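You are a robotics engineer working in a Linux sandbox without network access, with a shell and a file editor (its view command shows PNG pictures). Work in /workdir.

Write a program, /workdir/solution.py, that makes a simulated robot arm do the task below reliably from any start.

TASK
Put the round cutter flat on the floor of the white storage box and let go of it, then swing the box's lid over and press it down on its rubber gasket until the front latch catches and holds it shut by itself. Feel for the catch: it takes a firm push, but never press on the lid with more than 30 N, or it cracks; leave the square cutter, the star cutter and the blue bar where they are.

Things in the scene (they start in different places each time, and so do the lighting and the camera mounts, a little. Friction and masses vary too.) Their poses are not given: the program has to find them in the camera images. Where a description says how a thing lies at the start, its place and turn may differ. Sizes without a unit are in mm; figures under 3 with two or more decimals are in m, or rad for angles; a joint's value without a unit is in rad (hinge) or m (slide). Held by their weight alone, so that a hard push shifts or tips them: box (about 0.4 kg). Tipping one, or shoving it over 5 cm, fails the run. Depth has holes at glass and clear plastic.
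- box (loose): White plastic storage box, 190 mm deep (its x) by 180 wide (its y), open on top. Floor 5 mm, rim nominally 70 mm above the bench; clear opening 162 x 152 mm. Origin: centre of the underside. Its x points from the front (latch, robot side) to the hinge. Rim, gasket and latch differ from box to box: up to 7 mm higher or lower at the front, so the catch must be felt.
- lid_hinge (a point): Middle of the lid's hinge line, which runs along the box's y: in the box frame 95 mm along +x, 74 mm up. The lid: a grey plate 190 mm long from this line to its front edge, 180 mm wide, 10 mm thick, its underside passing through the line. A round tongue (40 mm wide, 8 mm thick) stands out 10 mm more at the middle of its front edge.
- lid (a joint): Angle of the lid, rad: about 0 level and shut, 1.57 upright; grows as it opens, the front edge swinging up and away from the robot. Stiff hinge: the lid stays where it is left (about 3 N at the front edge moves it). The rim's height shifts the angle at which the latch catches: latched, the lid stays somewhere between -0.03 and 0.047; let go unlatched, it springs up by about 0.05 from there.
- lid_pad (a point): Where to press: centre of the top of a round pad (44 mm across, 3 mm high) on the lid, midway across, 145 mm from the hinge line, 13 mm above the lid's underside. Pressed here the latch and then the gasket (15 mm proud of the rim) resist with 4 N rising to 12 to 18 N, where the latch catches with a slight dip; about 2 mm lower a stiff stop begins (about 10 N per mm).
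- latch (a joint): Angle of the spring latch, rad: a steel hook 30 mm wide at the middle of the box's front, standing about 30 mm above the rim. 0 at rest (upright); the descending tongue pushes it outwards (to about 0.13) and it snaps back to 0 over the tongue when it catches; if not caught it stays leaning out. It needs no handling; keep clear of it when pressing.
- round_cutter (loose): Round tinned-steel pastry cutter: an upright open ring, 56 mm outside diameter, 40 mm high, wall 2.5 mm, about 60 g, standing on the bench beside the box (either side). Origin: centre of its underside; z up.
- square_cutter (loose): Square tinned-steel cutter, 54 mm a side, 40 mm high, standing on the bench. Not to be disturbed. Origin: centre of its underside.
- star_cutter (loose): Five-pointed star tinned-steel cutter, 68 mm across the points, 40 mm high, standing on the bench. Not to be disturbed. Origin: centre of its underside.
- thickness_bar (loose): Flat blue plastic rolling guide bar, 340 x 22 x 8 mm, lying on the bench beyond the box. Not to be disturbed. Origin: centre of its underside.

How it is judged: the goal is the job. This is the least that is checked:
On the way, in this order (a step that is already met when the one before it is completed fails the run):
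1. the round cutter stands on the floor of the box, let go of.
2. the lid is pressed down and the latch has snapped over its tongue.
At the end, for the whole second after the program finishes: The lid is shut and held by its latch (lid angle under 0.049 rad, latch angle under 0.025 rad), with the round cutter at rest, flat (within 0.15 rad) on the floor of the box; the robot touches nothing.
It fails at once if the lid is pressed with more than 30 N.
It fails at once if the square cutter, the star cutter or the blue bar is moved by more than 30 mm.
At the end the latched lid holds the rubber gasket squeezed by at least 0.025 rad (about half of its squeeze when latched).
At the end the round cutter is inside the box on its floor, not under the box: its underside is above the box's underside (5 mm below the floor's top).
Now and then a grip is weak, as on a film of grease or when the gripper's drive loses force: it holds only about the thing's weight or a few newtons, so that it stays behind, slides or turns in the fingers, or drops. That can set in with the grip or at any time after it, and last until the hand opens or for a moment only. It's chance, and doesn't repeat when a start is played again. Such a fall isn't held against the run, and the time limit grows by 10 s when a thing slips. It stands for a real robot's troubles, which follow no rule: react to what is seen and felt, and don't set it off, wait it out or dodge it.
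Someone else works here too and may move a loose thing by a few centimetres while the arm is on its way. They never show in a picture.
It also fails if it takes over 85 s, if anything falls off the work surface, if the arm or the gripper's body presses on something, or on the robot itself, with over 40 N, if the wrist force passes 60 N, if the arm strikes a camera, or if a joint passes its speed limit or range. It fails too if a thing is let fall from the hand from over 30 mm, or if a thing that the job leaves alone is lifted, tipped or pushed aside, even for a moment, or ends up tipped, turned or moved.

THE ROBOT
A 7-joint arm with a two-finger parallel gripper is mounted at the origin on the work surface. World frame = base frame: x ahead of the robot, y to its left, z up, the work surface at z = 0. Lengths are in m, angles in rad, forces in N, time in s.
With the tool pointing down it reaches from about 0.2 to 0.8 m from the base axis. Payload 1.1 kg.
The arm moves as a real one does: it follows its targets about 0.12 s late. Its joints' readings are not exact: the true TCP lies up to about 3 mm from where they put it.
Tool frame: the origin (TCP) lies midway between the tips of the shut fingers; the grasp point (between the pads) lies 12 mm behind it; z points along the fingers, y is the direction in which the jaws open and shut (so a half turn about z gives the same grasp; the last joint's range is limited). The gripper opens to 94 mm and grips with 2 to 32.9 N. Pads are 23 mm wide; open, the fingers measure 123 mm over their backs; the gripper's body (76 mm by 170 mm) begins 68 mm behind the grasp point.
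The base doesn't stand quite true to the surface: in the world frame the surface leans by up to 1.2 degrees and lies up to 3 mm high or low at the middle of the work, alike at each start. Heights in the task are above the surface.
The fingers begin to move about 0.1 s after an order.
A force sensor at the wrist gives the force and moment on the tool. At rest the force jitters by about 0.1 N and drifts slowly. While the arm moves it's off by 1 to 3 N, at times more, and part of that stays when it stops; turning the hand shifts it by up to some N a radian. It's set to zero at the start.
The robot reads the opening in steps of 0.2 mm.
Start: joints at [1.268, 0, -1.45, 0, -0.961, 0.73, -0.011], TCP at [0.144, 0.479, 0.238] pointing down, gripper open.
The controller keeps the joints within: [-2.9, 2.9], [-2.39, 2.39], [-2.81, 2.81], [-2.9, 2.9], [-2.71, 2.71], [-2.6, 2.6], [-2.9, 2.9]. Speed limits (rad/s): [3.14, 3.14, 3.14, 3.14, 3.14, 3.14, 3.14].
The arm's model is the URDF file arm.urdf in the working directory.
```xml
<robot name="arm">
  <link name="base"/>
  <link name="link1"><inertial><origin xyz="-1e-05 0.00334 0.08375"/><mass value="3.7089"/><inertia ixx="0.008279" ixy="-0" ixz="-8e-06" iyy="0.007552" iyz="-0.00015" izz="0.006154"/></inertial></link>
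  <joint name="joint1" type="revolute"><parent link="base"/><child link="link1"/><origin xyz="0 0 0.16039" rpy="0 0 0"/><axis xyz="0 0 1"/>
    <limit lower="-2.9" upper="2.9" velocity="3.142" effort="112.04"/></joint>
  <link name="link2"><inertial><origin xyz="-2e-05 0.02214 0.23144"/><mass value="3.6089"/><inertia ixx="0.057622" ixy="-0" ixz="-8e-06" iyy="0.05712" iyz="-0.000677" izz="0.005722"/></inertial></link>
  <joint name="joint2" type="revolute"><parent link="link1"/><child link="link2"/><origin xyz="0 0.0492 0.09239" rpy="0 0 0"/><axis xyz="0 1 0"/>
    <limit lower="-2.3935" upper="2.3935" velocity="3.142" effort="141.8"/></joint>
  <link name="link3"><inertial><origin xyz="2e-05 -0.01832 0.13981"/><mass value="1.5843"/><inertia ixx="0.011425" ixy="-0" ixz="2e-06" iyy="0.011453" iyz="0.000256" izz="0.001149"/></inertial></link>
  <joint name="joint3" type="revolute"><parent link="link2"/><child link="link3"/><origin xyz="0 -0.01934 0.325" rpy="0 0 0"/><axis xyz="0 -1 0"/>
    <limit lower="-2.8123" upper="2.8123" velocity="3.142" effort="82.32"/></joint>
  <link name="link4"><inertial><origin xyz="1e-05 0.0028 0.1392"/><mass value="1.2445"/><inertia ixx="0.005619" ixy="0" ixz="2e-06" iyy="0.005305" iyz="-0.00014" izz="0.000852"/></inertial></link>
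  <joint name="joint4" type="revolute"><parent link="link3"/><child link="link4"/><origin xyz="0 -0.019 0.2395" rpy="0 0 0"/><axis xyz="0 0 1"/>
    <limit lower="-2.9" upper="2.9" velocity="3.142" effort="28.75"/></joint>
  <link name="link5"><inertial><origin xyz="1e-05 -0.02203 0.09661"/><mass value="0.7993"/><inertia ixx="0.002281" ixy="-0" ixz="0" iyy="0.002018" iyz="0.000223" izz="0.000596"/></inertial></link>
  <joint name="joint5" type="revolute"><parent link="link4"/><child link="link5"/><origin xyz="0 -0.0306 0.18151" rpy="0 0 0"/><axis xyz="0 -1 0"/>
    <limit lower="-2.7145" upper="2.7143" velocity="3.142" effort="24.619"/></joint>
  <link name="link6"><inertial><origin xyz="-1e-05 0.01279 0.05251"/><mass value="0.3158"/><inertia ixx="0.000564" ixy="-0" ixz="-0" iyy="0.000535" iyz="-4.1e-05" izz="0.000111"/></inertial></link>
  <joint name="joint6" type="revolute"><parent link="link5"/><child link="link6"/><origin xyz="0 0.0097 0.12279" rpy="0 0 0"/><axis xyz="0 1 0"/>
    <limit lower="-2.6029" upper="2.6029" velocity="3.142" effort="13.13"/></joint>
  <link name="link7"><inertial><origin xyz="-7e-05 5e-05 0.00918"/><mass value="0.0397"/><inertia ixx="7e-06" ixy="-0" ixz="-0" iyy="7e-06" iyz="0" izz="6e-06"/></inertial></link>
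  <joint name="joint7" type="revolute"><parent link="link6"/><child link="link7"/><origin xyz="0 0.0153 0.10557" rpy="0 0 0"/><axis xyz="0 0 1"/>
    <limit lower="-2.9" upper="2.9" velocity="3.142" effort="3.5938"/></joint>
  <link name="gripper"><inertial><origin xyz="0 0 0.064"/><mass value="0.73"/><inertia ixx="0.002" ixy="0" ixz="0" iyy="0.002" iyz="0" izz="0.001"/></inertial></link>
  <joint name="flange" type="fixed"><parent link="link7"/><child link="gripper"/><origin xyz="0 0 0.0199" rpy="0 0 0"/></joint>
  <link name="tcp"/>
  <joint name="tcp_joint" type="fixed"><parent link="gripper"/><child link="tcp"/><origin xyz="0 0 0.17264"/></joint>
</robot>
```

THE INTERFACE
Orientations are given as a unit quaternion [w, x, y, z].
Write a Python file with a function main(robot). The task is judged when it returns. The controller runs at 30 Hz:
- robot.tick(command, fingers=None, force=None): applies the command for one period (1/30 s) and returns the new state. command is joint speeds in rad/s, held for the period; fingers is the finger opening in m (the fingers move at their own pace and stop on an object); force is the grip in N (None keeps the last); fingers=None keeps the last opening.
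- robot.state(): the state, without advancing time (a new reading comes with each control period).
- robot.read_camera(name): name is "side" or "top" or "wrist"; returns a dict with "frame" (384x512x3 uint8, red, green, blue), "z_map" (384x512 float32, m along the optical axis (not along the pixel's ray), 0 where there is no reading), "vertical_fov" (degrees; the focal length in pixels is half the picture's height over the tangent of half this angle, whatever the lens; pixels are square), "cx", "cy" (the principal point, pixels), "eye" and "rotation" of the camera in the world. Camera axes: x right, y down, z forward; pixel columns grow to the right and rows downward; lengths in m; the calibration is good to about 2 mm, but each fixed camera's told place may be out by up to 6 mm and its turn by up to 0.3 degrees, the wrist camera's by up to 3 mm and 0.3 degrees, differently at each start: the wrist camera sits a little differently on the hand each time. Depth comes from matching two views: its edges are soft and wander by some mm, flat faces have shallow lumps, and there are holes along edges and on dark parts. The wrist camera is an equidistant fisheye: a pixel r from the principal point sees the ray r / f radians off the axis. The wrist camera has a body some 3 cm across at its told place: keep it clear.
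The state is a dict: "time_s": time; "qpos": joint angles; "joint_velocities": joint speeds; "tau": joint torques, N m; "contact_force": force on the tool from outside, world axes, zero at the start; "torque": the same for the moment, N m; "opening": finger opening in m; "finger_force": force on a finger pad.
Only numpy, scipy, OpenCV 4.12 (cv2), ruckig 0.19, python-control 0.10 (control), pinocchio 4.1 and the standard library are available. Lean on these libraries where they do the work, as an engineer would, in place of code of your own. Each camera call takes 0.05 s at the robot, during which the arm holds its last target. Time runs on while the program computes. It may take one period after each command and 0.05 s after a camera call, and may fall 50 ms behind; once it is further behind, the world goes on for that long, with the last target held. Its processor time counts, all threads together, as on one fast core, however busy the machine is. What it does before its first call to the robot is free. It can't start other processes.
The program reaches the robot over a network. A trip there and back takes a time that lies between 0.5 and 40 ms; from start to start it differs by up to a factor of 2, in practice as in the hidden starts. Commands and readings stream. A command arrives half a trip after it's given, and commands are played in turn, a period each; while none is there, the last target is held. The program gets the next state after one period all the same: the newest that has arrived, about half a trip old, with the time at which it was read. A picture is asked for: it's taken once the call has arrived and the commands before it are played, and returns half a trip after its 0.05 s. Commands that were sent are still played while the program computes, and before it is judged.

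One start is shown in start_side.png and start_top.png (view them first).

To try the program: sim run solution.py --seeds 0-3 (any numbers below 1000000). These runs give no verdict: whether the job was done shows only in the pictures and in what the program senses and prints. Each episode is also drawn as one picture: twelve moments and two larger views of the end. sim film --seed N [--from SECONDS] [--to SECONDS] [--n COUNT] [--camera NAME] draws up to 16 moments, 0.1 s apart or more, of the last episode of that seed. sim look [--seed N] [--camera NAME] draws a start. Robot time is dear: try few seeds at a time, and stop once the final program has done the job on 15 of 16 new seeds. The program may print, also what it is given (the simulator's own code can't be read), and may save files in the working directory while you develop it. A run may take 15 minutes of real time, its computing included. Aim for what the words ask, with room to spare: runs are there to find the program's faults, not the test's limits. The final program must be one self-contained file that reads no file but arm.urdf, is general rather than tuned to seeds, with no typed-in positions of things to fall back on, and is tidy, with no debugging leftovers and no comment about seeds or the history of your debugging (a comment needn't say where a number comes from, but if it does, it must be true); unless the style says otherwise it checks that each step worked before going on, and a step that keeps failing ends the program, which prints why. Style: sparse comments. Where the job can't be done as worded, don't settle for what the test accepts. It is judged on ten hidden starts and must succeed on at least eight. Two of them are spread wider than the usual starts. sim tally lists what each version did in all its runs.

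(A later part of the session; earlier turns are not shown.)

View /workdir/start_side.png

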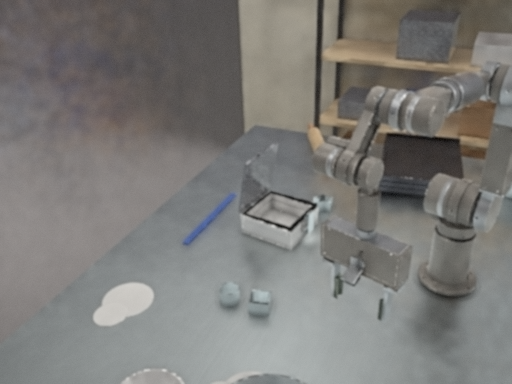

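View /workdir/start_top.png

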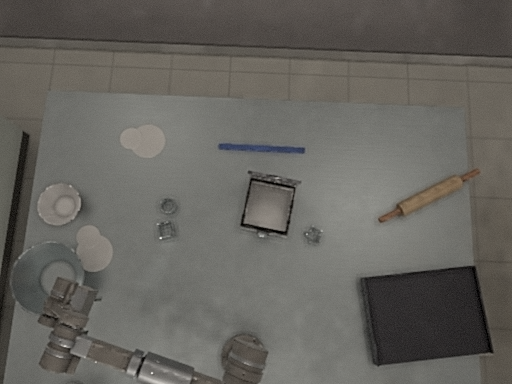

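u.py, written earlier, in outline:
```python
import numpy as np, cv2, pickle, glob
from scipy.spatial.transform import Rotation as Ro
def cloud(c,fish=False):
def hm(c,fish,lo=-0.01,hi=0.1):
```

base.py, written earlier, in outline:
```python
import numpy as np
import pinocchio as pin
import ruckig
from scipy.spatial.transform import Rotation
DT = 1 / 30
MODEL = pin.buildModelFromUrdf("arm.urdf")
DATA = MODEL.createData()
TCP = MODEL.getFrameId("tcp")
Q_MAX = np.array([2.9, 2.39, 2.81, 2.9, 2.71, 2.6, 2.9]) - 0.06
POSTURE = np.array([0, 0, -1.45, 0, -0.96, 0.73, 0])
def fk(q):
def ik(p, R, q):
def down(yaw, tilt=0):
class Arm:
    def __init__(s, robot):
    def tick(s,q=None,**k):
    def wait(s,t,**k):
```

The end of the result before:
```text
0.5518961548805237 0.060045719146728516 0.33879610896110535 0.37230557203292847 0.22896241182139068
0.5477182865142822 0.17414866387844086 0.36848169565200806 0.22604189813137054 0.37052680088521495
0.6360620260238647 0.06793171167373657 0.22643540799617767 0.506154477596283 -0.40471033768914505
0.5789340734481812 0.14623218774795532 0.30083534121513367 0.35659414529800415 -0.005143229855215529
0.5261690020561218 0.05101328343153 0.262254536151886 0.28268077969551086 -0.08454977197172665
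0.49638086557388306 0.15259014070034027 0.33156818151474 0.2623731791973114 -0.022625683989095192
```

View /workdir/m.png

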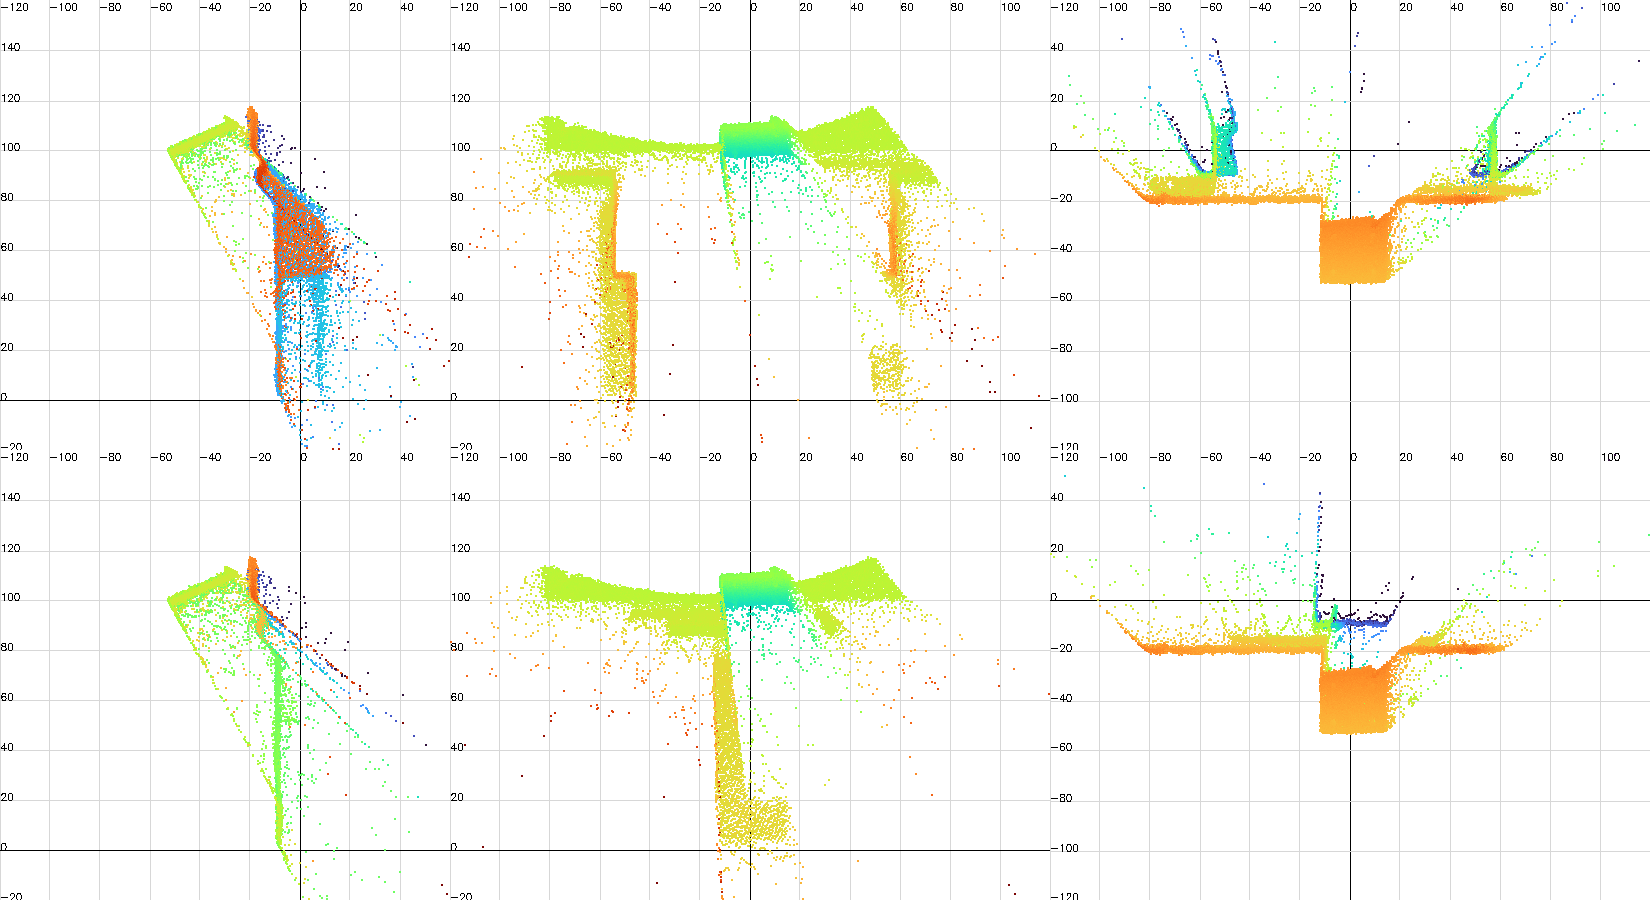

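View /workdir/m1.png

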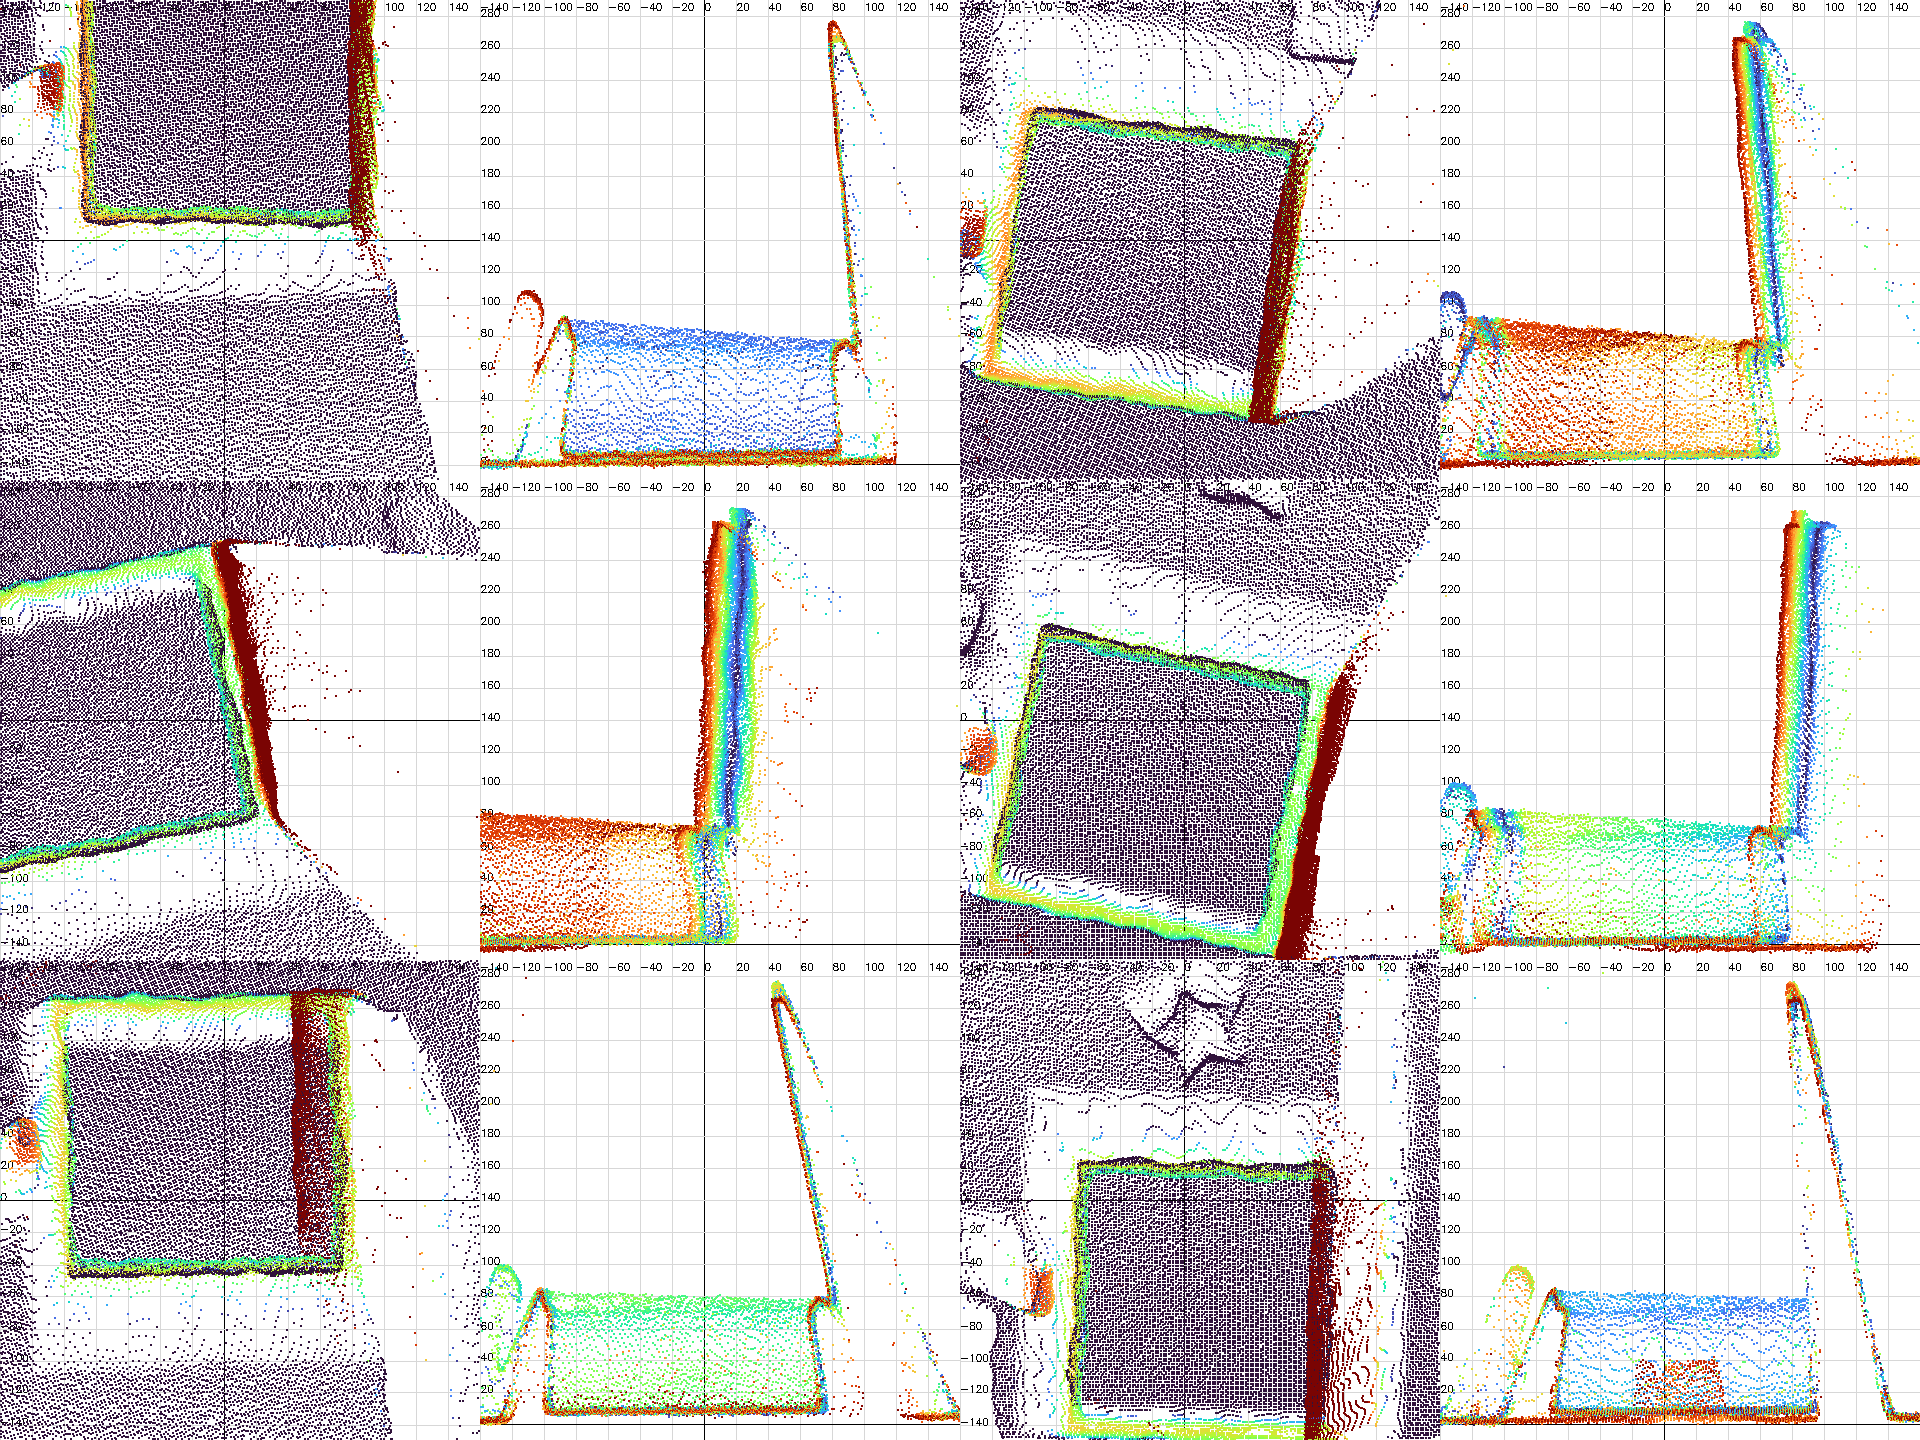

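```bash
cd /workdir; python -c "
from u import *
from base import *
rows=[]
for f in sorted(glob.glob('d/s*')):
  o=pickle.load(open(f,'rb'));r=[]
  for c in [o['w'][i] for i in (0,1,3)]:
    z=c['z_map']; g=cv2.dilate(z,np.ones((3,3)))-cv2.erode(np.where(z>0,z,9),np.ones((3,3)))
    p,R=fk(c['q']);P=cloud(c,1)[(z>0)&(g<0.035)];P=P[((P-p)@R)[:,2]>.02]
    Q=P[abs(P[:,2])<.012]; 
    for _ in range(3):
      A=np.c_[Q[:,:2],np.ones(len(Q))];w=np.linalg.lstsq(A,Q[:,2])[0];e=Q[:,2]-A@w;Q=Q[abs(e)<.003]
    print(w.round(4),e.std())
    h=P[:,2]-P[:,:2]@w[:2]-w[2];k=(h>.009)&(h<.11);P=P[k];h=h[k]
    y0=-.1 if p[1]<-.1 else -.45
    r.append(scat(-P[:,1],P[:,0],h,(-y0-.45+.0 if y0<-.2 else .15,.1 if y0<-.2 else .5),(.3,.72),(0.01,.05),1300) if y0>-.2 else scat(-P[:,1],P[:,0],h,(-.45,.1),(.3,.72),(0.01,.05),1300))
  rows.append(np.hstack(r))
cv2.imwrite('m1.png',np.vstack(rows))
"
```

View /workdir/m1.png

```text
[ 0.0087 -0.     -0.0028] 0.0009839194247108743
[ 0.0081 -0.0003 -0.0028] 0.000980515197743841
[ 0.0072 -0.0002 -0.0027] 0.0007807291660242798
[ 0.0086 -0.0003 -0.0066] 0.0009813523964396743
[ 0.0081 -0.0006 -0.0067] 0.0009790048844098263
[ 0.0069 -0.0003 -0.0061] 0.0007876241746395711
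[ 0.0083  0.0003 -0.0001] 0.0009906133254990288
[ 0.0079  0.     -0.0001] 0.0009863879450772483
[ 0.0072  0.0004 -0.0002] 0.000784990876833685
```

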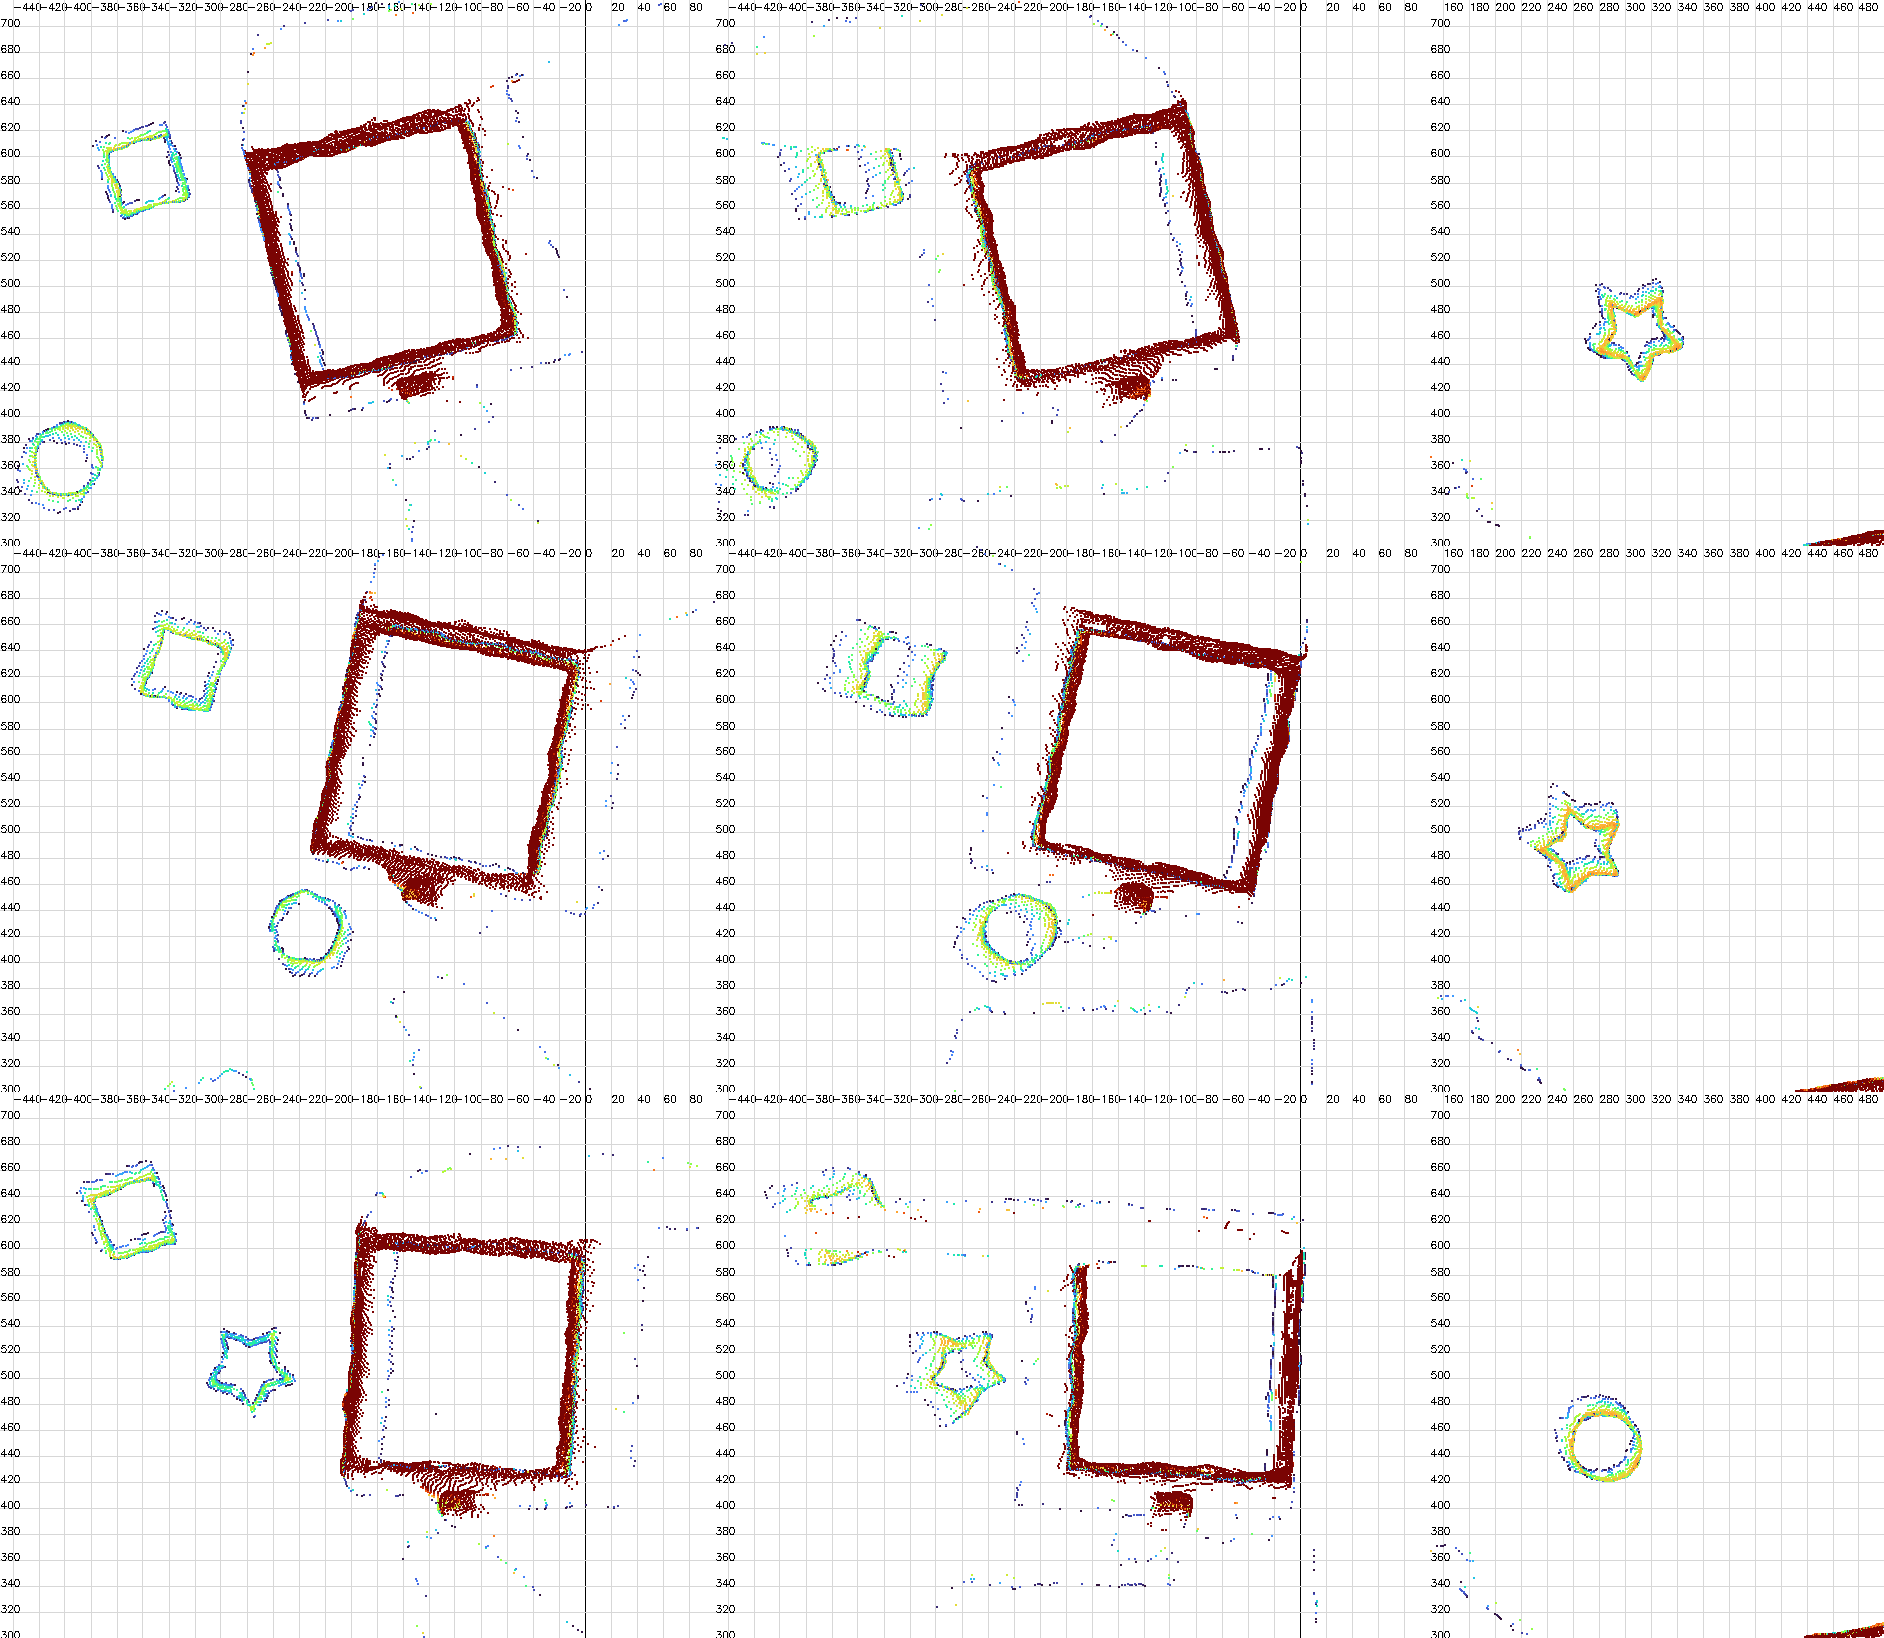

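```bash
cd /workdir; cat > solution.py <<'E'
"""Put the round cutter in the storage box, swing the lid over and latch it.

Everything is placed in the bench frame: the world frame levelled on the work surface.
A hand pose is [x, y, z, heading, tilt]; the wrist camera sits on the heading's side.
"""
from dataclasses import dataclass

import cv2
import numpy as np
import pinocchio as pin
import ruckig
from scipy.optimize import least_squares
from scipy.spatial.transform import Rotation

cv2.setNumThreads(1)

DT = 1 / 30
MODEL = pin.buildModelFromUrdf("arm.urdf")
DATA = MODEL.createData()
TCP = MODEL.getFrameId("tcp")
JOINT_RANGE = np.array([2.9, 2.39, 2.81, 2.9, 2.71, 2.6, 2.9]) - 0.04
JOINT_SPEED = 2.4
POSTURE = np.array([0, 0, -1.45, 0, -0.96, 0.73, 0])
WRIST_TURN = 2.76

RING_RADIUS = 0.0268
FLOOR = 0.005
HINGE = np.array([0.095, 0, 0.074])
LID_THICKNESS = 0.010
PAD_RADIUS, PAD_HEIGHT = 0.145, 0.013

GRASP_Z = 0.020
HOVER_Z = 0.135
TRAVEL_Z = 0.32
OPEN = 0.084
GRIP = 25
FINGER_HALF_WIDTH = 0.010
PRESS_FORCE = 22

# Rows: middle along the heading, half length, half width, underside above the TCP.
HAND = np.array([[0, 0.012, OPEN / 2 + 0.015, 0],
                 [0, 0.038, 0.085, 0.080],
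                 [0.028, 0.028, 0.018, 0.095],
                 [0.050, 0.050, 0.040, 0.135]])
LOADED_HAND = np.vstack([HAND, [0, 0.028, 0.028, -GRASP_Z]])


class Failure(Exception):
    """A step did not work."""


def yaw_matrix(yaw):
    return pin.rpy.rpyToMatrix(0, 0, float(yaw))


def bearing(point):
    return np.arctan2(point[1], point[0])


def wrap(angle):
    return (angle + np.pi) % (2 * np.pi) - np.pi


def pose(xy, z, heading, tilt=0.0):
    return np.array([xy[0], xy[1], z, heading, tilt])


def at_height(hand, z):
    return pose(hand, z, *hand[3:])


# ---------------------------------------------------------------- motion

def forward(q):
    pin.framesForwardKinematics(MODEL, DATA, q)
    return DATA.oMf[TCP].copy()


def inverse(goal, q):
    q = q.copy()
    for _ in range(12):
        now = forward(q)
        error = np.r_[goal.translation - now.translation, pin.log3(goal.rotation @ now.rotation.T)]
        jac = pin.computeFrameJacobian(MODEL, DATA, q, TCP, pin.LOCAL_WORLD_ALIGNED)
        pull = 0.3 * (POSTURE - q) * [0, 1, 1, 1, 1, 1, 0]
        step = pull + jac.T @ np.linalg.solve(jac @ jac.T + 1e-6 * np.eye(6), error - jac @ pull)
        q += step
        if np.abs(step).max() < 1e-5:
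            break
    if np.linalg.norm(error) > 0.002 or np.any(np.abs(q) > JOINT_RANGE):
        raise Failure("a pose is out of the arm's reach")
    return q


def profile(length, speed, acceleration):
    """Fractions of a jerk-limited move, one per control period."""
    if length < 1e-6:
        return []
    request = ruckig.InputParameter(1)
    request.target_position = [length]
    request.max_velocity = [speed]
    request.max_acceleration = [acceleration]
    request.max_jerk = [6 * acceleration]
    motion = ruckig.Trajectory(1)
    ruckig.Ruckig(1).calculate(request, motion)
    times = np.minimum(np.arange(DT, motion.duration + DT, DT), motion.duration)
    return [motion.at_time(t)[0][0] / length for t in times]


class Arm:
    def __init__(self, robot):
        self.robot = robot
        self.state = robot.state()
        self.q = np.array(self.state["qpos"])
        self.bench = pin.SE3.Identity()
        self.zero = np.zeros(3)
        tool = forward(self.q)
        self.pose = pose(tool.translation, tool.translation[2], bearing(-tool.rotation[:, 0]))

    @property
    def force(self):
        return np.asarray(self.state["contact_force"]) - self.zero

    @property
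    def position(self):
        return self.bench.actInv(forward(np.asarray(self.state["qpos"])).translation)

    def level(self, bench):
        self.pose[:3] = bench.actInv(self.bench.act(self.pose[:3]))
        self.bench = bench

    def step(self, hand):
        turn = pin.rpy.rpyToMatrix(0, np.pi - hand[4], hand[3])
        q = inverse(self.bench * pin.SE3(turn, hand[:3].copy()), self.q)
        periods = int(np.abs(q - self.q).max() / (JOINT_SPEED * DT)) + 1
        for _ in range(periods):
            self.state = self.robot.tick((q - self.q) / (periods * DT))
        self.q, self.pose = q, hand.copy()

    def wait(self, seconds, **gripper):
        for _ in range(max(1, round(seconds / DT))):
            self.state = self.robot.tick(np.zeros(7), **gripper)

    def tare(self):
        readings = []
        for _ in range(4):
            self.wait(DT)
            readings.append(self.state["contact_force"])
        self.zero = np.mean(readings, axis=0)

    def pushes(self, limit):
        return lambda: np.linalg.norm(self.force) > limit

    def follow(self, path, length, speed, stop=None):
        """Run along path(0..1); False if stop() cut the move short."""
        for fraction in profile(length, speed, 1.2):
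            self.step(path(fraction))
            if stop and stop():
                return False
        return True

    def move(self, goal, speed=0.5, stop=None):
        start, change = self.pose, goal - self.pose
        length = max(np.linalg.norm(change[:3]), 0.24 * abs(change[3]), 0.4 * abs(change[4]))
        return self.follow(lambda s: start + s * change, length, speed, stop)

    def rise(self, z, speed=0.5):
        if self.pose[2] < z:
            self.move(at_height(self.pose, z), speed)

    def fingers(self, opening, force=None):
        self.wait(0.25, fingers=opening, force=force)
        for _ in range(20):
            before = self.state["opening"]
            self.wait(0.1)
            if abs(self.state["opening"] - before) < 0.0005:
                break


# ---------------------------------------------------------------- vision

@dataclass
class View:
    points: np.ndarray
    crests: np.ndarray
    ground: np.ndarray


def unproject(picture, bench, tool):
    """A wrist picture as raised points, local tops at cutter height, and bare surface."""
    depth = picture["z_map"]
    rows, columns = depth.shape
    focal = rows / 2 / np.tan(np.radians(picture["vertical_fov"]) / 2)
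    u, v = np.meshgrid(((np.arange(columns) - picture["cx"]) / focal).astype("f4"),
                       ((np.arange(rows) - picture["cy"]) / focal).astype("f4"))
    off_axis = np.hypot(u, v) + 1e-6
    scale = depth * np.tan(off_axis) / off_axis
    local = np.dstack([u * scale, v * scale, depth])
    camera = pin.SE3(Rotation.from_quat(picture["rotation"], scalar_first=True).as_matrix(),
                     np.asarray(picture["eye"], float))
    cloud = cv2.transform(local, bench.actInv(camera).homogeneous[:3])
    past_tips = cv2.transform(local, tool.actInv(camera).homogeneous[2:3])

    kernel = np.ones((3, 3), np.uint8)
    jump = cv2.dilate(depth, kernel) - cv2.erode(np.where(depth > 0, depth, 9), kernel)
    good = (depth > 0) & (jump < 0.035) & (past_tips > 0.008)
    height = np.where(good, cloud[..., 2], -1)
    crest = (height > cv2.dilate(height, kernel, iterations=2) - 0.004) & (height > 0.018) & (height < 0.054)
    bare = np.abs(height[::6, ::6]) < 0.02
    return View(cloud[height > 0.012], cloud[crest], cloud[::6, ::6][bare].astype(float))


def look(arm):
    arm.wait(0.3)
    picture = arm.robot.read_camera("wrist")
    return unproject(picture, arm.bench, forward(arm.q))


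def fit_bench(ground):
    design = np.c_[ground[:, :2], np.ones(len(ground))]
    near = np.ones(len(ground), bool)
    for band in (0.008, 0.004, 0.0025, 0.0025):
        plane = np.linalg.lstsq(design[near], ground[near, 2])[0]
        near = np.abs(design @ plane - ground[:, 2]) < band
    return pin.SE3(pin.exp3(np.array([plane[1], -plane[0], 0])), np.array([0, 0, plane[2]]))


def rasterise(points, corner, cell, shape):
    grid = np.zeros(shape, "f4")
    index = np.floor((points[:, :2] - corner) / cell).astype(int)
    index = index[np.all((index >= 0) & (index < shape), axis=1)]
    grid[index[:, 0], index[:, 1]] = 1
    return grid


def kernel_offsets(reach, cell):
    ticks = np.arange(-round(reach / cell), round(reach / cell) + 1) * cell
    return np.dstack(np.meshgrid(ticks, ticks, indexing="ij"))


def thin(points, count):
    return points[::len(points) // count + 1].astype(float)


def block_distance(points, middle, half):
    over = np.abs(points - middle) - half
    return np.linalg.norm(np.maximum(over, 0), axis=-1) + np.minimum(over.max(axis=-1), 0)


def lid_axes(angle):
    """Rows: from the hinge to the front edge, across, and out of the lid's top."""
    cos, sin = np.cos(angle), np.sin(angle)
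    return np.array([[-cos, 0, sin], [0, 1, 0], [sin, 0, cos]])


def lattice(xs, ys, zs):
    return np.stack(np.meshgrid(xs, ys, zs), axis=-1).reshape(-1, 3)


@dataclass
class Box:
    x: float
    y: float
    yaw: float
    lid: float

    def to_bench(self, points):
        return np.asarray(points) @ yaw_matrix(self.yaw).T + [self.x, self.y, 0]

    def to_box(self, points):
        return (np.asarray(points) - [self.x, self.y, 0]) @ yaw_matrix(self.yaw)

    def covers(self, xy, margin=0.0):
        local = self.to_box(np.c_[np.atleast_2d(xy)[:, :2], np.zeros(len(np.atleast_2d(xy)))])
        return np.all(np.abs(local[:, :2]) < np.array([0.095, 0.09]) + margin, axis=1)

    def distance(self, points):
        """Signed distance to the nearest of the walls and the lid."""
        local = self.to_box(points)
        walls = np.abs(block_distance(local[:, :2], 0, [0.081, 0.076]) - 0.005) - 0.005
        walls = np.maximum(walls, local[:, 2] - (0.080 - 0.06 * local[:, 0]))
        lid = block_distance((local - HINGE) @ lid_axes(self.lid).T, [0.095, 0, 0.005], [0.095, 0.09, 0.005])
        return np.minimum(walls, lid)

    def outline(self):
        """Points along the rim, latch and lid, for clearance checks."""
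        xs, ys = np.linspace(-0.095, 0.095, 17), np.linspace(-0.09, 0.09, 17)
        rim = np.vstack([lattice(xs, [-0.09, -0.076, 0.076, 0.09], [0]),
                         lattice([-0.095, -0.081, 0.081, 0.095], ys, [0])])
        rim[:, 2] = 0.083 - 0.09 * rim[:, 0]
        latch = lattice([-0.125, -0.112, -0.098], [-0.02, 0, 0.02], [0.108])
        lid = np.vstack([lattice(np.linspace(0.02, 0.19, 7), ys, [0, LID_THICKNESS]),
                         lattice([0.2], [-0.01, 0.01], [0])]) @ lid_axes(self.lid) + HINGE
        return self.to_bench(np.vstack([rim, latch, lid]))


def find_box(points, previous=None):
    """Match the rim's rectangle, then fit walls and lid together; None if no box is there."""
    cell = 0.005
    if previous is None:
        corner, shape, yaws = np.array([0.15, -0.55]), (160, 220), np.arange(-0.78, 0.79, 0.06)
    else:
        corner, shape = np.array([previous.x, previous.y]) - 0.2, (80, 80)
        yaws = previous.yaw + np.arange(-0.36, 0.37, 0.06)
    grid = rasterise(points[(points[:, 2] > 0.064) & (points[:, 2] < 0.135)], corner, cell, shape)
    offsets = kernel_offsets(0.15, cell)
    best = (-np.inf,)
    for yaw in yaws:
        edge = (np.abs(offsets @ yaw_matrix(yaw)[:2, :2]) - [0.087, 0.082]).max(axis=-1)
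        rim, beyond = np.abs(edge) < 0.006, (edge > 0.016) & (edge < 0.03)
        kernel = (rim / rim.sum() - beyond / beyond.sum()).astype("f4")
        score = cv2.filter2D(grid, -1, kernel, borderType=cv2.BORDER_CONSTANT)
        index = np.array(np.unravel_index(score.argmax(), shape))
        best = max(best, (score.max(), *(corner + (index + 0.5) * cell), yaw))
    if best[0] < 0.3:
        return None

    box = Box(*best[1:], lid=0.0)
    local = box.to_box(points)
    near = (np.abs(local[:, 1]) < 0.11) & (local[:, 0] > -0.1) & (local[:, 0] < 0.25) & (local[:, 2] > 0.055)
    sample = thin(points[near], 1200)
    angles = np.arange(-0.04, 2.3, 0.04)
    misfit = [np.minimum(np.abs(Box(*best[1:], a).distance(sample)), 0.012).sum() for a in angles]
    fit = least_squares(lambda p: Box(*p).distance(sample), [*best[1:], angles[np.argmin(misfit)]],
                        loss="cauchy", f_scale=0.002, x_scale=[1, 1, 8, 8], max_nfev=15)
    return Box(*fit.x) if np.mean(np.abs(fit.fun) < 0.005) > 0.6 else None


def fit_ring(crests, centre):
    """The centre of a circle through the crests near centre, and how far from round they are."""
    sectors = 20
    for _ in range(3):
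        offset = crests[:, :2] - centre
        radius = np.hypot(*offset.T)
        sector = ((bearing(offset.T) + np.pi) / (2 * np.pi) * sectors).astype(int) % sectors
        groups = [(sector == k) & (radius < 0.04) for k in range(sectors)]
        seen = np.array([k for k in range(sectors) if groups[k].any()])
        if len(seen) < 0.75 * sectors:
            return np.inf, centre
        excess = np.array([np.median(radius[groups[k]]) for k in seen]) - RING_RADIUS
        angle = (seen + 0.5) * 2 * np.pi / sectors - np.pi
        outward = np.c_[np.cos(angle), np.sin(angle)]
        shift = np.linalg.lstsq(outward, excess)[0]
        centre = centre + shift
    return np.sqrt(np.mean((excess - outward @ shift) ** 2)), centre


def find_rings(view, around, reach):
    """Upright cutter-sized outlines near a place, as (out of round, centre), roundest first."""
    cell = 0.003
    corner, shape = np.asarray(around[:2]) - reach, (round(2 * reach / cell),) * 2
    radius = np.linalg.norm(kernel_offsets(0.033, cell), axis=-1)
    wall, hole = np.abs(radius - RING_RADIUS) < 0.0035, radius < 0.016
    kernel = (wall / wall.sum() - hole / hole.sum()).astype("f4")
    score = cv2.filter2D(rasterise(view.crests, corner, cell, shape), -1, kernel, borderType=cv2.BORDER_CONSTANT)
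    found = []
    while score.max() > 0.25 and len(found) < 6:
        index = np.array(np.unravel_index(score.argmax(), shape))
        cv2.circle(score, index[::-1].tolist(), round(0.04 / cell), 0, -1)
        centre = corner + (index + 0.5) * cell
        found.append(fit_ring(view.crests[np.hypot(*(view.crests[:, :2] - centre).T) < 0.055], centre))
    return sorted(found, key=lambda ring: ring[0])


def round_cutter(view, around, reach):
    rings = find_rings(view, around, reach)
    return rings[0][1] if rings and rings[0][0] < 0.002 else None


def clutter(views, box, ring):
    """What stands on the bench around the ring, other than the box, one point per 6 mm cell."""
    points = np.vstack([view.points for view in views])
    distance = np.hypot(*(points[:, :2] - ring).T)
    points = points[(distance > 0.042) & (distance < 0.16) & (points[:, 2] > 0.018)]
    points = points[~box.covers(points, 0.015) & (points[:, 2] < 0.11)]
    keys = np.floor(points / 0.006).astype(int) @ [1_000_000, 1000, 1]
    _, first, count = np.unique(keys, return_index=True, return_counts=True)
    return points[first[count >= 3]]


def clearances(hand, parts, obstacles):
    """Distance of each part of the hand from the obstacles; the parts extend upwards without end."""
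    local = (obstacles - hand[:3]) @ yaw_matrix(hand[3])
    along = np.maximum(np.abs(local[:, :1] - parts[:, 0]) - parts[:, 1], 0)
    across = np.maximum(np.abs(local[:, 1:2]) - parts[:, 2], 0)
    below = np.maximum(parts[:, 3] - local[:, 2:], 0)
    return np.sqrt((along ** 2 + across ** 2 + below ** 2).min(axis=0))


def crowding(hand, parts, obstacles):
    return np.exp(-clearances(hand, parts, obstacles) / 0.008).sum()


# ---------------------------------------------------------------- the job

class Job:
    def __init__(self, robot):
        self.arm = Arm(robot)
        self.box = None
        self.views = []

    def say(self, text):
        print(f"{self.arm.state['time_s']:5.1f} s  {text}")

    def attempt(self, step, tries):
        for remaining in reversed(range(tries)):
            try:
                return step()
            except Failure as why:
                if not remaining:
                    raise
                self.say(f"{why}; trying again")

    def travel(self, goal, parts=HAND, stop=None):
        """Move to goal by the first route that keeps the hand clear of the box and its lid."""
        start, box = self.arm.pose, self.box
        top = max(TRAVEL_Z, start[2], goal[2])
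        routes = [[at_height(start, top), at_height(goal, top), goal]]
        if box:
            side = np.sign(box.to_box(start[:3])[1])
            detours = [box.to_bench([x, side * y, 0]) for x, y in ((-0.06, 0.2), (-0.14, 0.24))]
            routes = ([[goal]]
                      + [[pose(via, goal[2], goal[3]), goal] for via in detours]
                      + [[pose(via, goal[2], start[3]), pose(via, goal[2], goal[3]), goal] for via in detours]
                      + [[at_height(goal, start[2]), goal], [at_height(start, goal[2]), goal]] + routes)
            outline = box.outline()

            def room(hand):
                return clearances(hand, parts, outline).min()

            need = min(0.02, room(start), room(goal)) - 0.002
            routes = [next((route for route in routes
                            if all(room(hand) >= need for a, b in zip([start] + route, route)
                                   for hand in np.linspace(a, b, 16))), routes[-1])]
        return all(self.arm.move(waypoint, stop=stop) for waypoint in routes[0])

    def refit_box(self, view):
        box = find_box(view.points, self.box)
        if box is None:
            raise Failure("the box is not where it was")
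        self.box = box

    def view_box(self):
        self.travel(pose(self.box.to_bench([-0.08, 0.02, 0]), TRAVEL_Z - 0.01, self.box.yaw, 0.2))
        view = look(self.arm)
        self.refit_box(view)
        return view

    def survey(self):
        """Sweep the wrist camera over the bench until the box and the round cutter are both seen."""
        arm = self.arm
        self.views, candidates = [], []
        stations = [(0.48, 0.6), (0.45, 0), (0.48, -0.6), (0.32, -0.8), (0.3, 0), (0.32, 0.8),
                    (0.62, 0.5), (0.62, -0.5)]
        for radius, angle in stations:
            station = pose(radius * np.array([np.cos(angle), np.sin(angle)]), TRAVEL_Z + 0.02, angle / 2, 0.1)
            if self.box:
                self.travel(station)
            else:
                arm.rise(TRAVEL_Z - 0.02)
                arm.move(station)
            if not self.views:
                arm.level(arm.bench * fit_bench(look(arm).ground))
            view = look(arm)
            self.views.append(view)
            candidates += [ring for ring in find_rings(view, arm.pose, 0.36) if ring[0] < 0.002]
            if self.box is None or len(self.views) == 2:
                self.box = find_box(np.vstack([seen.points for seen in self.views])) or self.box
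            if self.box and candidates:
                return min(candidates, key=lambda ring: ring[0])[1]
        raise Failure("cannot find " + ("the round cutter standing upright" if self.box else "the box"))

    def plan_grasp(self, ring, prefer):
        obstacles = np.vstack([self.box.outline(), clutter(self.views, self.box, ring)])
        options = [pose(ring, GRASP_Z, bearing(ring) + turn) for turn in np.linspace(-WRIST_TURN, WRIST_TURN, 45)]
        return min(options, key=lambda hand: crowding(hand, HAND, obstacles) + 0.02 * abs(hand[3] - prefer))

    def plan_release(self):
        """A pose over the box's floor with the camera turned away from the lid."""
        outline, options = self.box.outline(), []
        for x in (-0.035, -0.025, -0.015):
            spot = self.box.to_bench([x, 0, 0])
            for turn in np.r_[np.linspace(-WRIST_TURN, -2.2, 7), np.linspace(2.2, WRIST_TURN, 7)]:
                options.append(pose(spot, FLOOR + GRASP_Z, bearing(spot) + turn))
        return min(options, key=lambda hand: crowding(hand, LOADED_HAND, outline)
                   + 0.01 * abs(hand[3] - self.arm.pose[3]))

    def holding(self):
        return 0.045 < self.arm.state["opening"] < 0.066

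    def pick(self, ring):
        arm = self.arm
        arm.wait(DT, fingers=OPEN)
        grasp = self.plan_grasp(ring, arm.pose[3])
        for _ in range(4):
            self.travel(at_height(grasp, HOVER_Z))
            view = look(arm)
            seen = round_cutter(view, ring, 0.13)
            if seen is None:
                raise Failure("the round cutter is not where it was")
            moved, ring = np.linalg.norm(seen - ring), seen
            if moved < 0.008:
                break
            self.views = [view]
            grasp = self.plan_grasp(ring, grasp[3])
        grasp[:2] = ring
        arm.move(at_height(grasp, 0.062), 0.25)
        seen = round_cutter(look(arm), ring, 0.11)
        self.say(f"second look {seen} {ring}")
        arm.tare()
        if not arm.move(grasp, 0.06, arm.pushes(6)):
            raise Failure("the fingers met something on the way down")
        arm.fingers(0.03, GRIP)
        self.say(f"gripped at {arm.state['opening'] * 1000:.1f} mm")
        if not self.holding():
            raise Failure("the fingers missed the cutter")

    def place(self):
        arm = self.arm

        def lost():
            return not self.holding()

        arm.move(at_height(arm.pose, HOVER_Z), 0.25, lost)
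        for _ in range(3):
            if lost() or not self.travel(at_height(self.plan_release(), HOVER_Z), LOADED_HAND, lost):
                raise Failure("the cutter slipped out of the fingers")
            before = self.box
            self.refit_box(look(arm))
            self.say(f"{self.box}")
            if np.hypot(self.box.x - before.x, self.box.y - before.y) < 0.006:
                break
        release = arm.pose
        arm.tare()
        if arm.move(at_height(release, FLOOR + GRASP_Z + 0.025), 0.12, arm.pushes(7)):
            arm.wait(0.15)
            arm.tare()
            arm.move(at_height(release, FLOOR + GRASP_Z - 0.012), 0.02, lambda: arm.force[2] > 3)
        self.say(f"touched down at {arm.position[2] * 1000:.1f} mm")
        if arm.position[2] > FLOOR + GRASP_Z + 0.025:
            raise Failure("the cutter met something above the box's floor")
        arm.fingers(OPEN)
        arm.rise(HOVER_Z, 0.25)

    def stow_cutter(self):
        ring = self.survey()
        self.say(f"{ring} {self.box}")
        self.pick(ring)
        self.place()
        ring = round_cutter(look(self.arm), self.arm.pose, 0.13)
        if ring is None or not self.box.covers(ring)[0]:
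            raise Failure("the cutter is not standing in the box")
        self.say("the cutter stands in the box")

    def swing_lid(self):
        arm = self.arm
        arm.wait(DT, fingers=0.06)
        self.view_box()
        box = self.box
        self.say(f"{box}")
        first, last = box.lid + 0.2, 0.22

        def arc(fraction):
            angle = first + fraction * (last - first)
            radius = np.interp(angle, [0.7, box.lid], [0.15, 0.175])
            tip = HINGE + np.array([radius, 0, LID_THICKNESS]) @ lid_axes(angle) + [FINGER_HALF_WIDTH, 0, 0]
            return np.r_[box.to_bench(tip), box.yaw, 0]

        arm.move(at_height(arc(0), arm.pose[2]))
        arm.wait(0.15)
        arm.tare()
        if not arm.move(arc(0), 0.1, arm.pushes(6)):
            raise Failure("the fingers met something behind the lid")
        if not arm.follow(arc, 0.17 * (first - last), 0.1, arm.pushes(14)):
            raise Failure("the lid does not swing freely")
        arm.wait(0.15)

    def view_lid(self):
        self.arm.rise(0.16)
        self.arm.move(pose(self.box.to_bench([-0.125, 0.02, 0]), 0.2, self.box.yaw, 0.1))
        view = look(self.arm)
        self.refit_box(view)
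        self.say(f"{self.box}")
        return view

    def press_lid(self):
        arm = self.arm
        arm.rise(0.16)
        arm.wait(DT, fingers=0.0, force=GRIP)
        self.view_lid()
        box = self.box

        def pad(angle):
            top = HINGE + np.array([PAD_RADIUS, 0, PAD_HEIGHT]) @ lid_axes(angle)
            return np.r_[box.to_bench(top), box.yaw, 0]

        arm.move(pad(box.lid + 0.1), 0.25)
        arm.wait(0.15)
        arm.tare()
        arm.move(pad(-0.1), 0.02, lambda: arm.force[2] > 7)
        arm.move(at_height(arm.pose, pad(-0.1)[2]), 0.004, lambda: arm.force[2] > PRESS_FORCE)
        arm.wait(0.3)
        arm.rise(arm.pose[2] + 0.012, 0.008)
        self.view_lid()

    def run(self):
        self.attempt(self.stow_cutter, 1)
        self.attempt(self.swing_lid, 1)
        self.attempt(self.press_lid, 1)


def main(robot):
    job = Job(robot)
    try:
        job.run()
    except Failure as why:
        job.say(f"giving up: {why}")
E
cat > harness.py <<'E'

import pickle as _pk, time as _t, traceback as _tb
_main=main
class _Rec:
    def __init__(s,r): s.r=r; s.log=[]; s.pics=[]; s.job=None
    def state(s): return s.r.state()
    def tick(s,c,**k):
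        st=s.r.tick(c,**k); s.log.append((st,s.job.arm.pose.copy(),s.job.arm.zero.copy())); return st
    def read_camera(s,n):
        p=s.r.read_camera(n); a=s.job.arm
        s.pics.append(dict(p,q=a.q.copy(),bench=a.bench.homogeneous.copy(),t=a.state['time_s'],pose=a.pose.copy(),box=s.job.box and tuple(vars(s.job.box).values()))); return p
def main(robot):
    r=_Rec(robot); init=Job.__init__
    def f(s,x): r.job=s; init(s,x)
    Job.__init__=f
    try: _main(r)
    except Exception: print(_tb.format_exc())
    _pk.dump(dict(log=r.log,pics=r.pics,bench=r.job.arm.bench.homogeneous),open('d/run_SEED.pk','wb'))
E
cat > dev.sh <<'E'
for s in "$@"; do (cat ${SRC:-solution.py}; cat $EXTRA /dev/null; sed "s/SEED/$s/" harness.py) > dev.py; sim run dev.py --seeds $s; done
E
cat > t1.py <<'E'
from u import *
from solution import *
import time
np.set_printoptions(precision=4,suppress=True)
for f in sorted(glob.glob('d/s*')):
  o=pickle.load(open(f,'rb')); b=None
  for c in o['w']:
    T=forward(c['q'])
    if b is None: b=fit_bench(unproject(c,pin.SE3.Identity(),T).ground)
    t0=time.time();v=unproject(c,b,T);t1=time.time();r=find_rings(v,T.translation,.36);t2=time.time();bx=find_box(v.points);t3=time.time()
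    print([(round(a*1000,2),x) for a,x in r],bx and np.array(list(vars(bx).values())),np.diff([t0,t1,t2,t3]))
  print()
E
python t1.py
```

```text
[(np.float64(0.91), array([0.3673, 0.3984])), (np.float64(3.38), array([0.5876, 0.3384]))] [0.5302 0.1535 0.2271 1.4939] [0.0044 0.0068 0.0671]
[(np.float64(3.25), array([0.5838, 0.3394])), (np.float64(4.94), array([ 0.4618, -0.3118]))] [0.5284 0.1542 0.2281 1.4988] [0.0037 0.006  0.0725]
[(np.float64(5.26), array([ 0.4616, -0.3122])), (inf, array([ 0.5677, -0.5355])), (inf, array([ 0.5257, -0.5595])), (inf, array([ 0.5077, -0.5235])), (inf, array([ 0.6097, -0.5865])), (inf, array([ 0.5467, -0.4965]))] [0.5268 0.1537 0.2327 0.0802] [0.003  0.0058 0.0661]
[(np.float64(5.08), array([ 0.4625, -0.31  ]))] [ 0.2225 -0.5176  0.1524 -0.1937] [0.0032 0.0053 0.0737]

[(np.float64(0.83), array([0.4273, 0.2143])), (np.float64(4.1), array([0.6265, 0.3083]))] [ 0.5619  0.1052 -0.2042  1.631 ] [0.0036 0.0061 0.0681]
[(np.float64(1.28), array([0.4257, 0.2176])), (np.float64(3.57), array([0.6233, 0.3097])), (np.float64(5.04), array([ 0.4891, -0.2697]))] [ 0.5593  0.1051 -0.2065  1.6324] [0.003  0.0071 0.0702]
[(inf, array([ 0.5257, -0.5565])), (inf, array([ 0.5737, -0.5445])), (inf, array([ 0.6037, -0.5745])), (inf, array([ 0.5047, -0.5205])), (inf, array([ 0.5407, -0.6135])), (inf, array([ 0.5437, -0.4965]))] [ 0.5568  0.1049 -0.1945  1.6082] [0.0036 0.0049 0.0641]
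[(np.float64(4.9), array([ 0.4878, -0.2668]))] [ 0.2228 -0.5206  0.1351 -0.2097] [0.0031 0.0053 0.0754]

[(np.float64(3.51), array([0.6249, 0.348 ])), (np.float64(4.76), array([0.5087, 0.2598]))] [ 0.516   0.0915 -0.06    1.3822] [0.0029 0.0062 0.0667]
[(np.float64(1.44), array([ 0.4514, -0.2858])), (np.float64(5.3), array([0.5072, 0.2577]))] [ 0.5131  0.092  -0.0587  1.3885] [0.0039 0.0062 0.0697]
[(np.float64(0.96), array([ 0.4487, -0.2848])), (inf, array([ 0.5677, -0.5385])), (inf, array([ 0.5287, -0.5655])), (inf, array([ 0.6007, -0.5745])), (inf, array([ 0.5077, -0.5265])), (inf, array([ 0.5467, -0.5025]))] [ 0.5119  0.0909 -0.051   1.3511] [0.0034 0.006  0.0655]
[(np.float64(1.05), array([ 0.4487, -0.2847]))] [ 0.2214 -0.52    0.1416 -0.2099] [0.0031 0.0052 0.0737]
```

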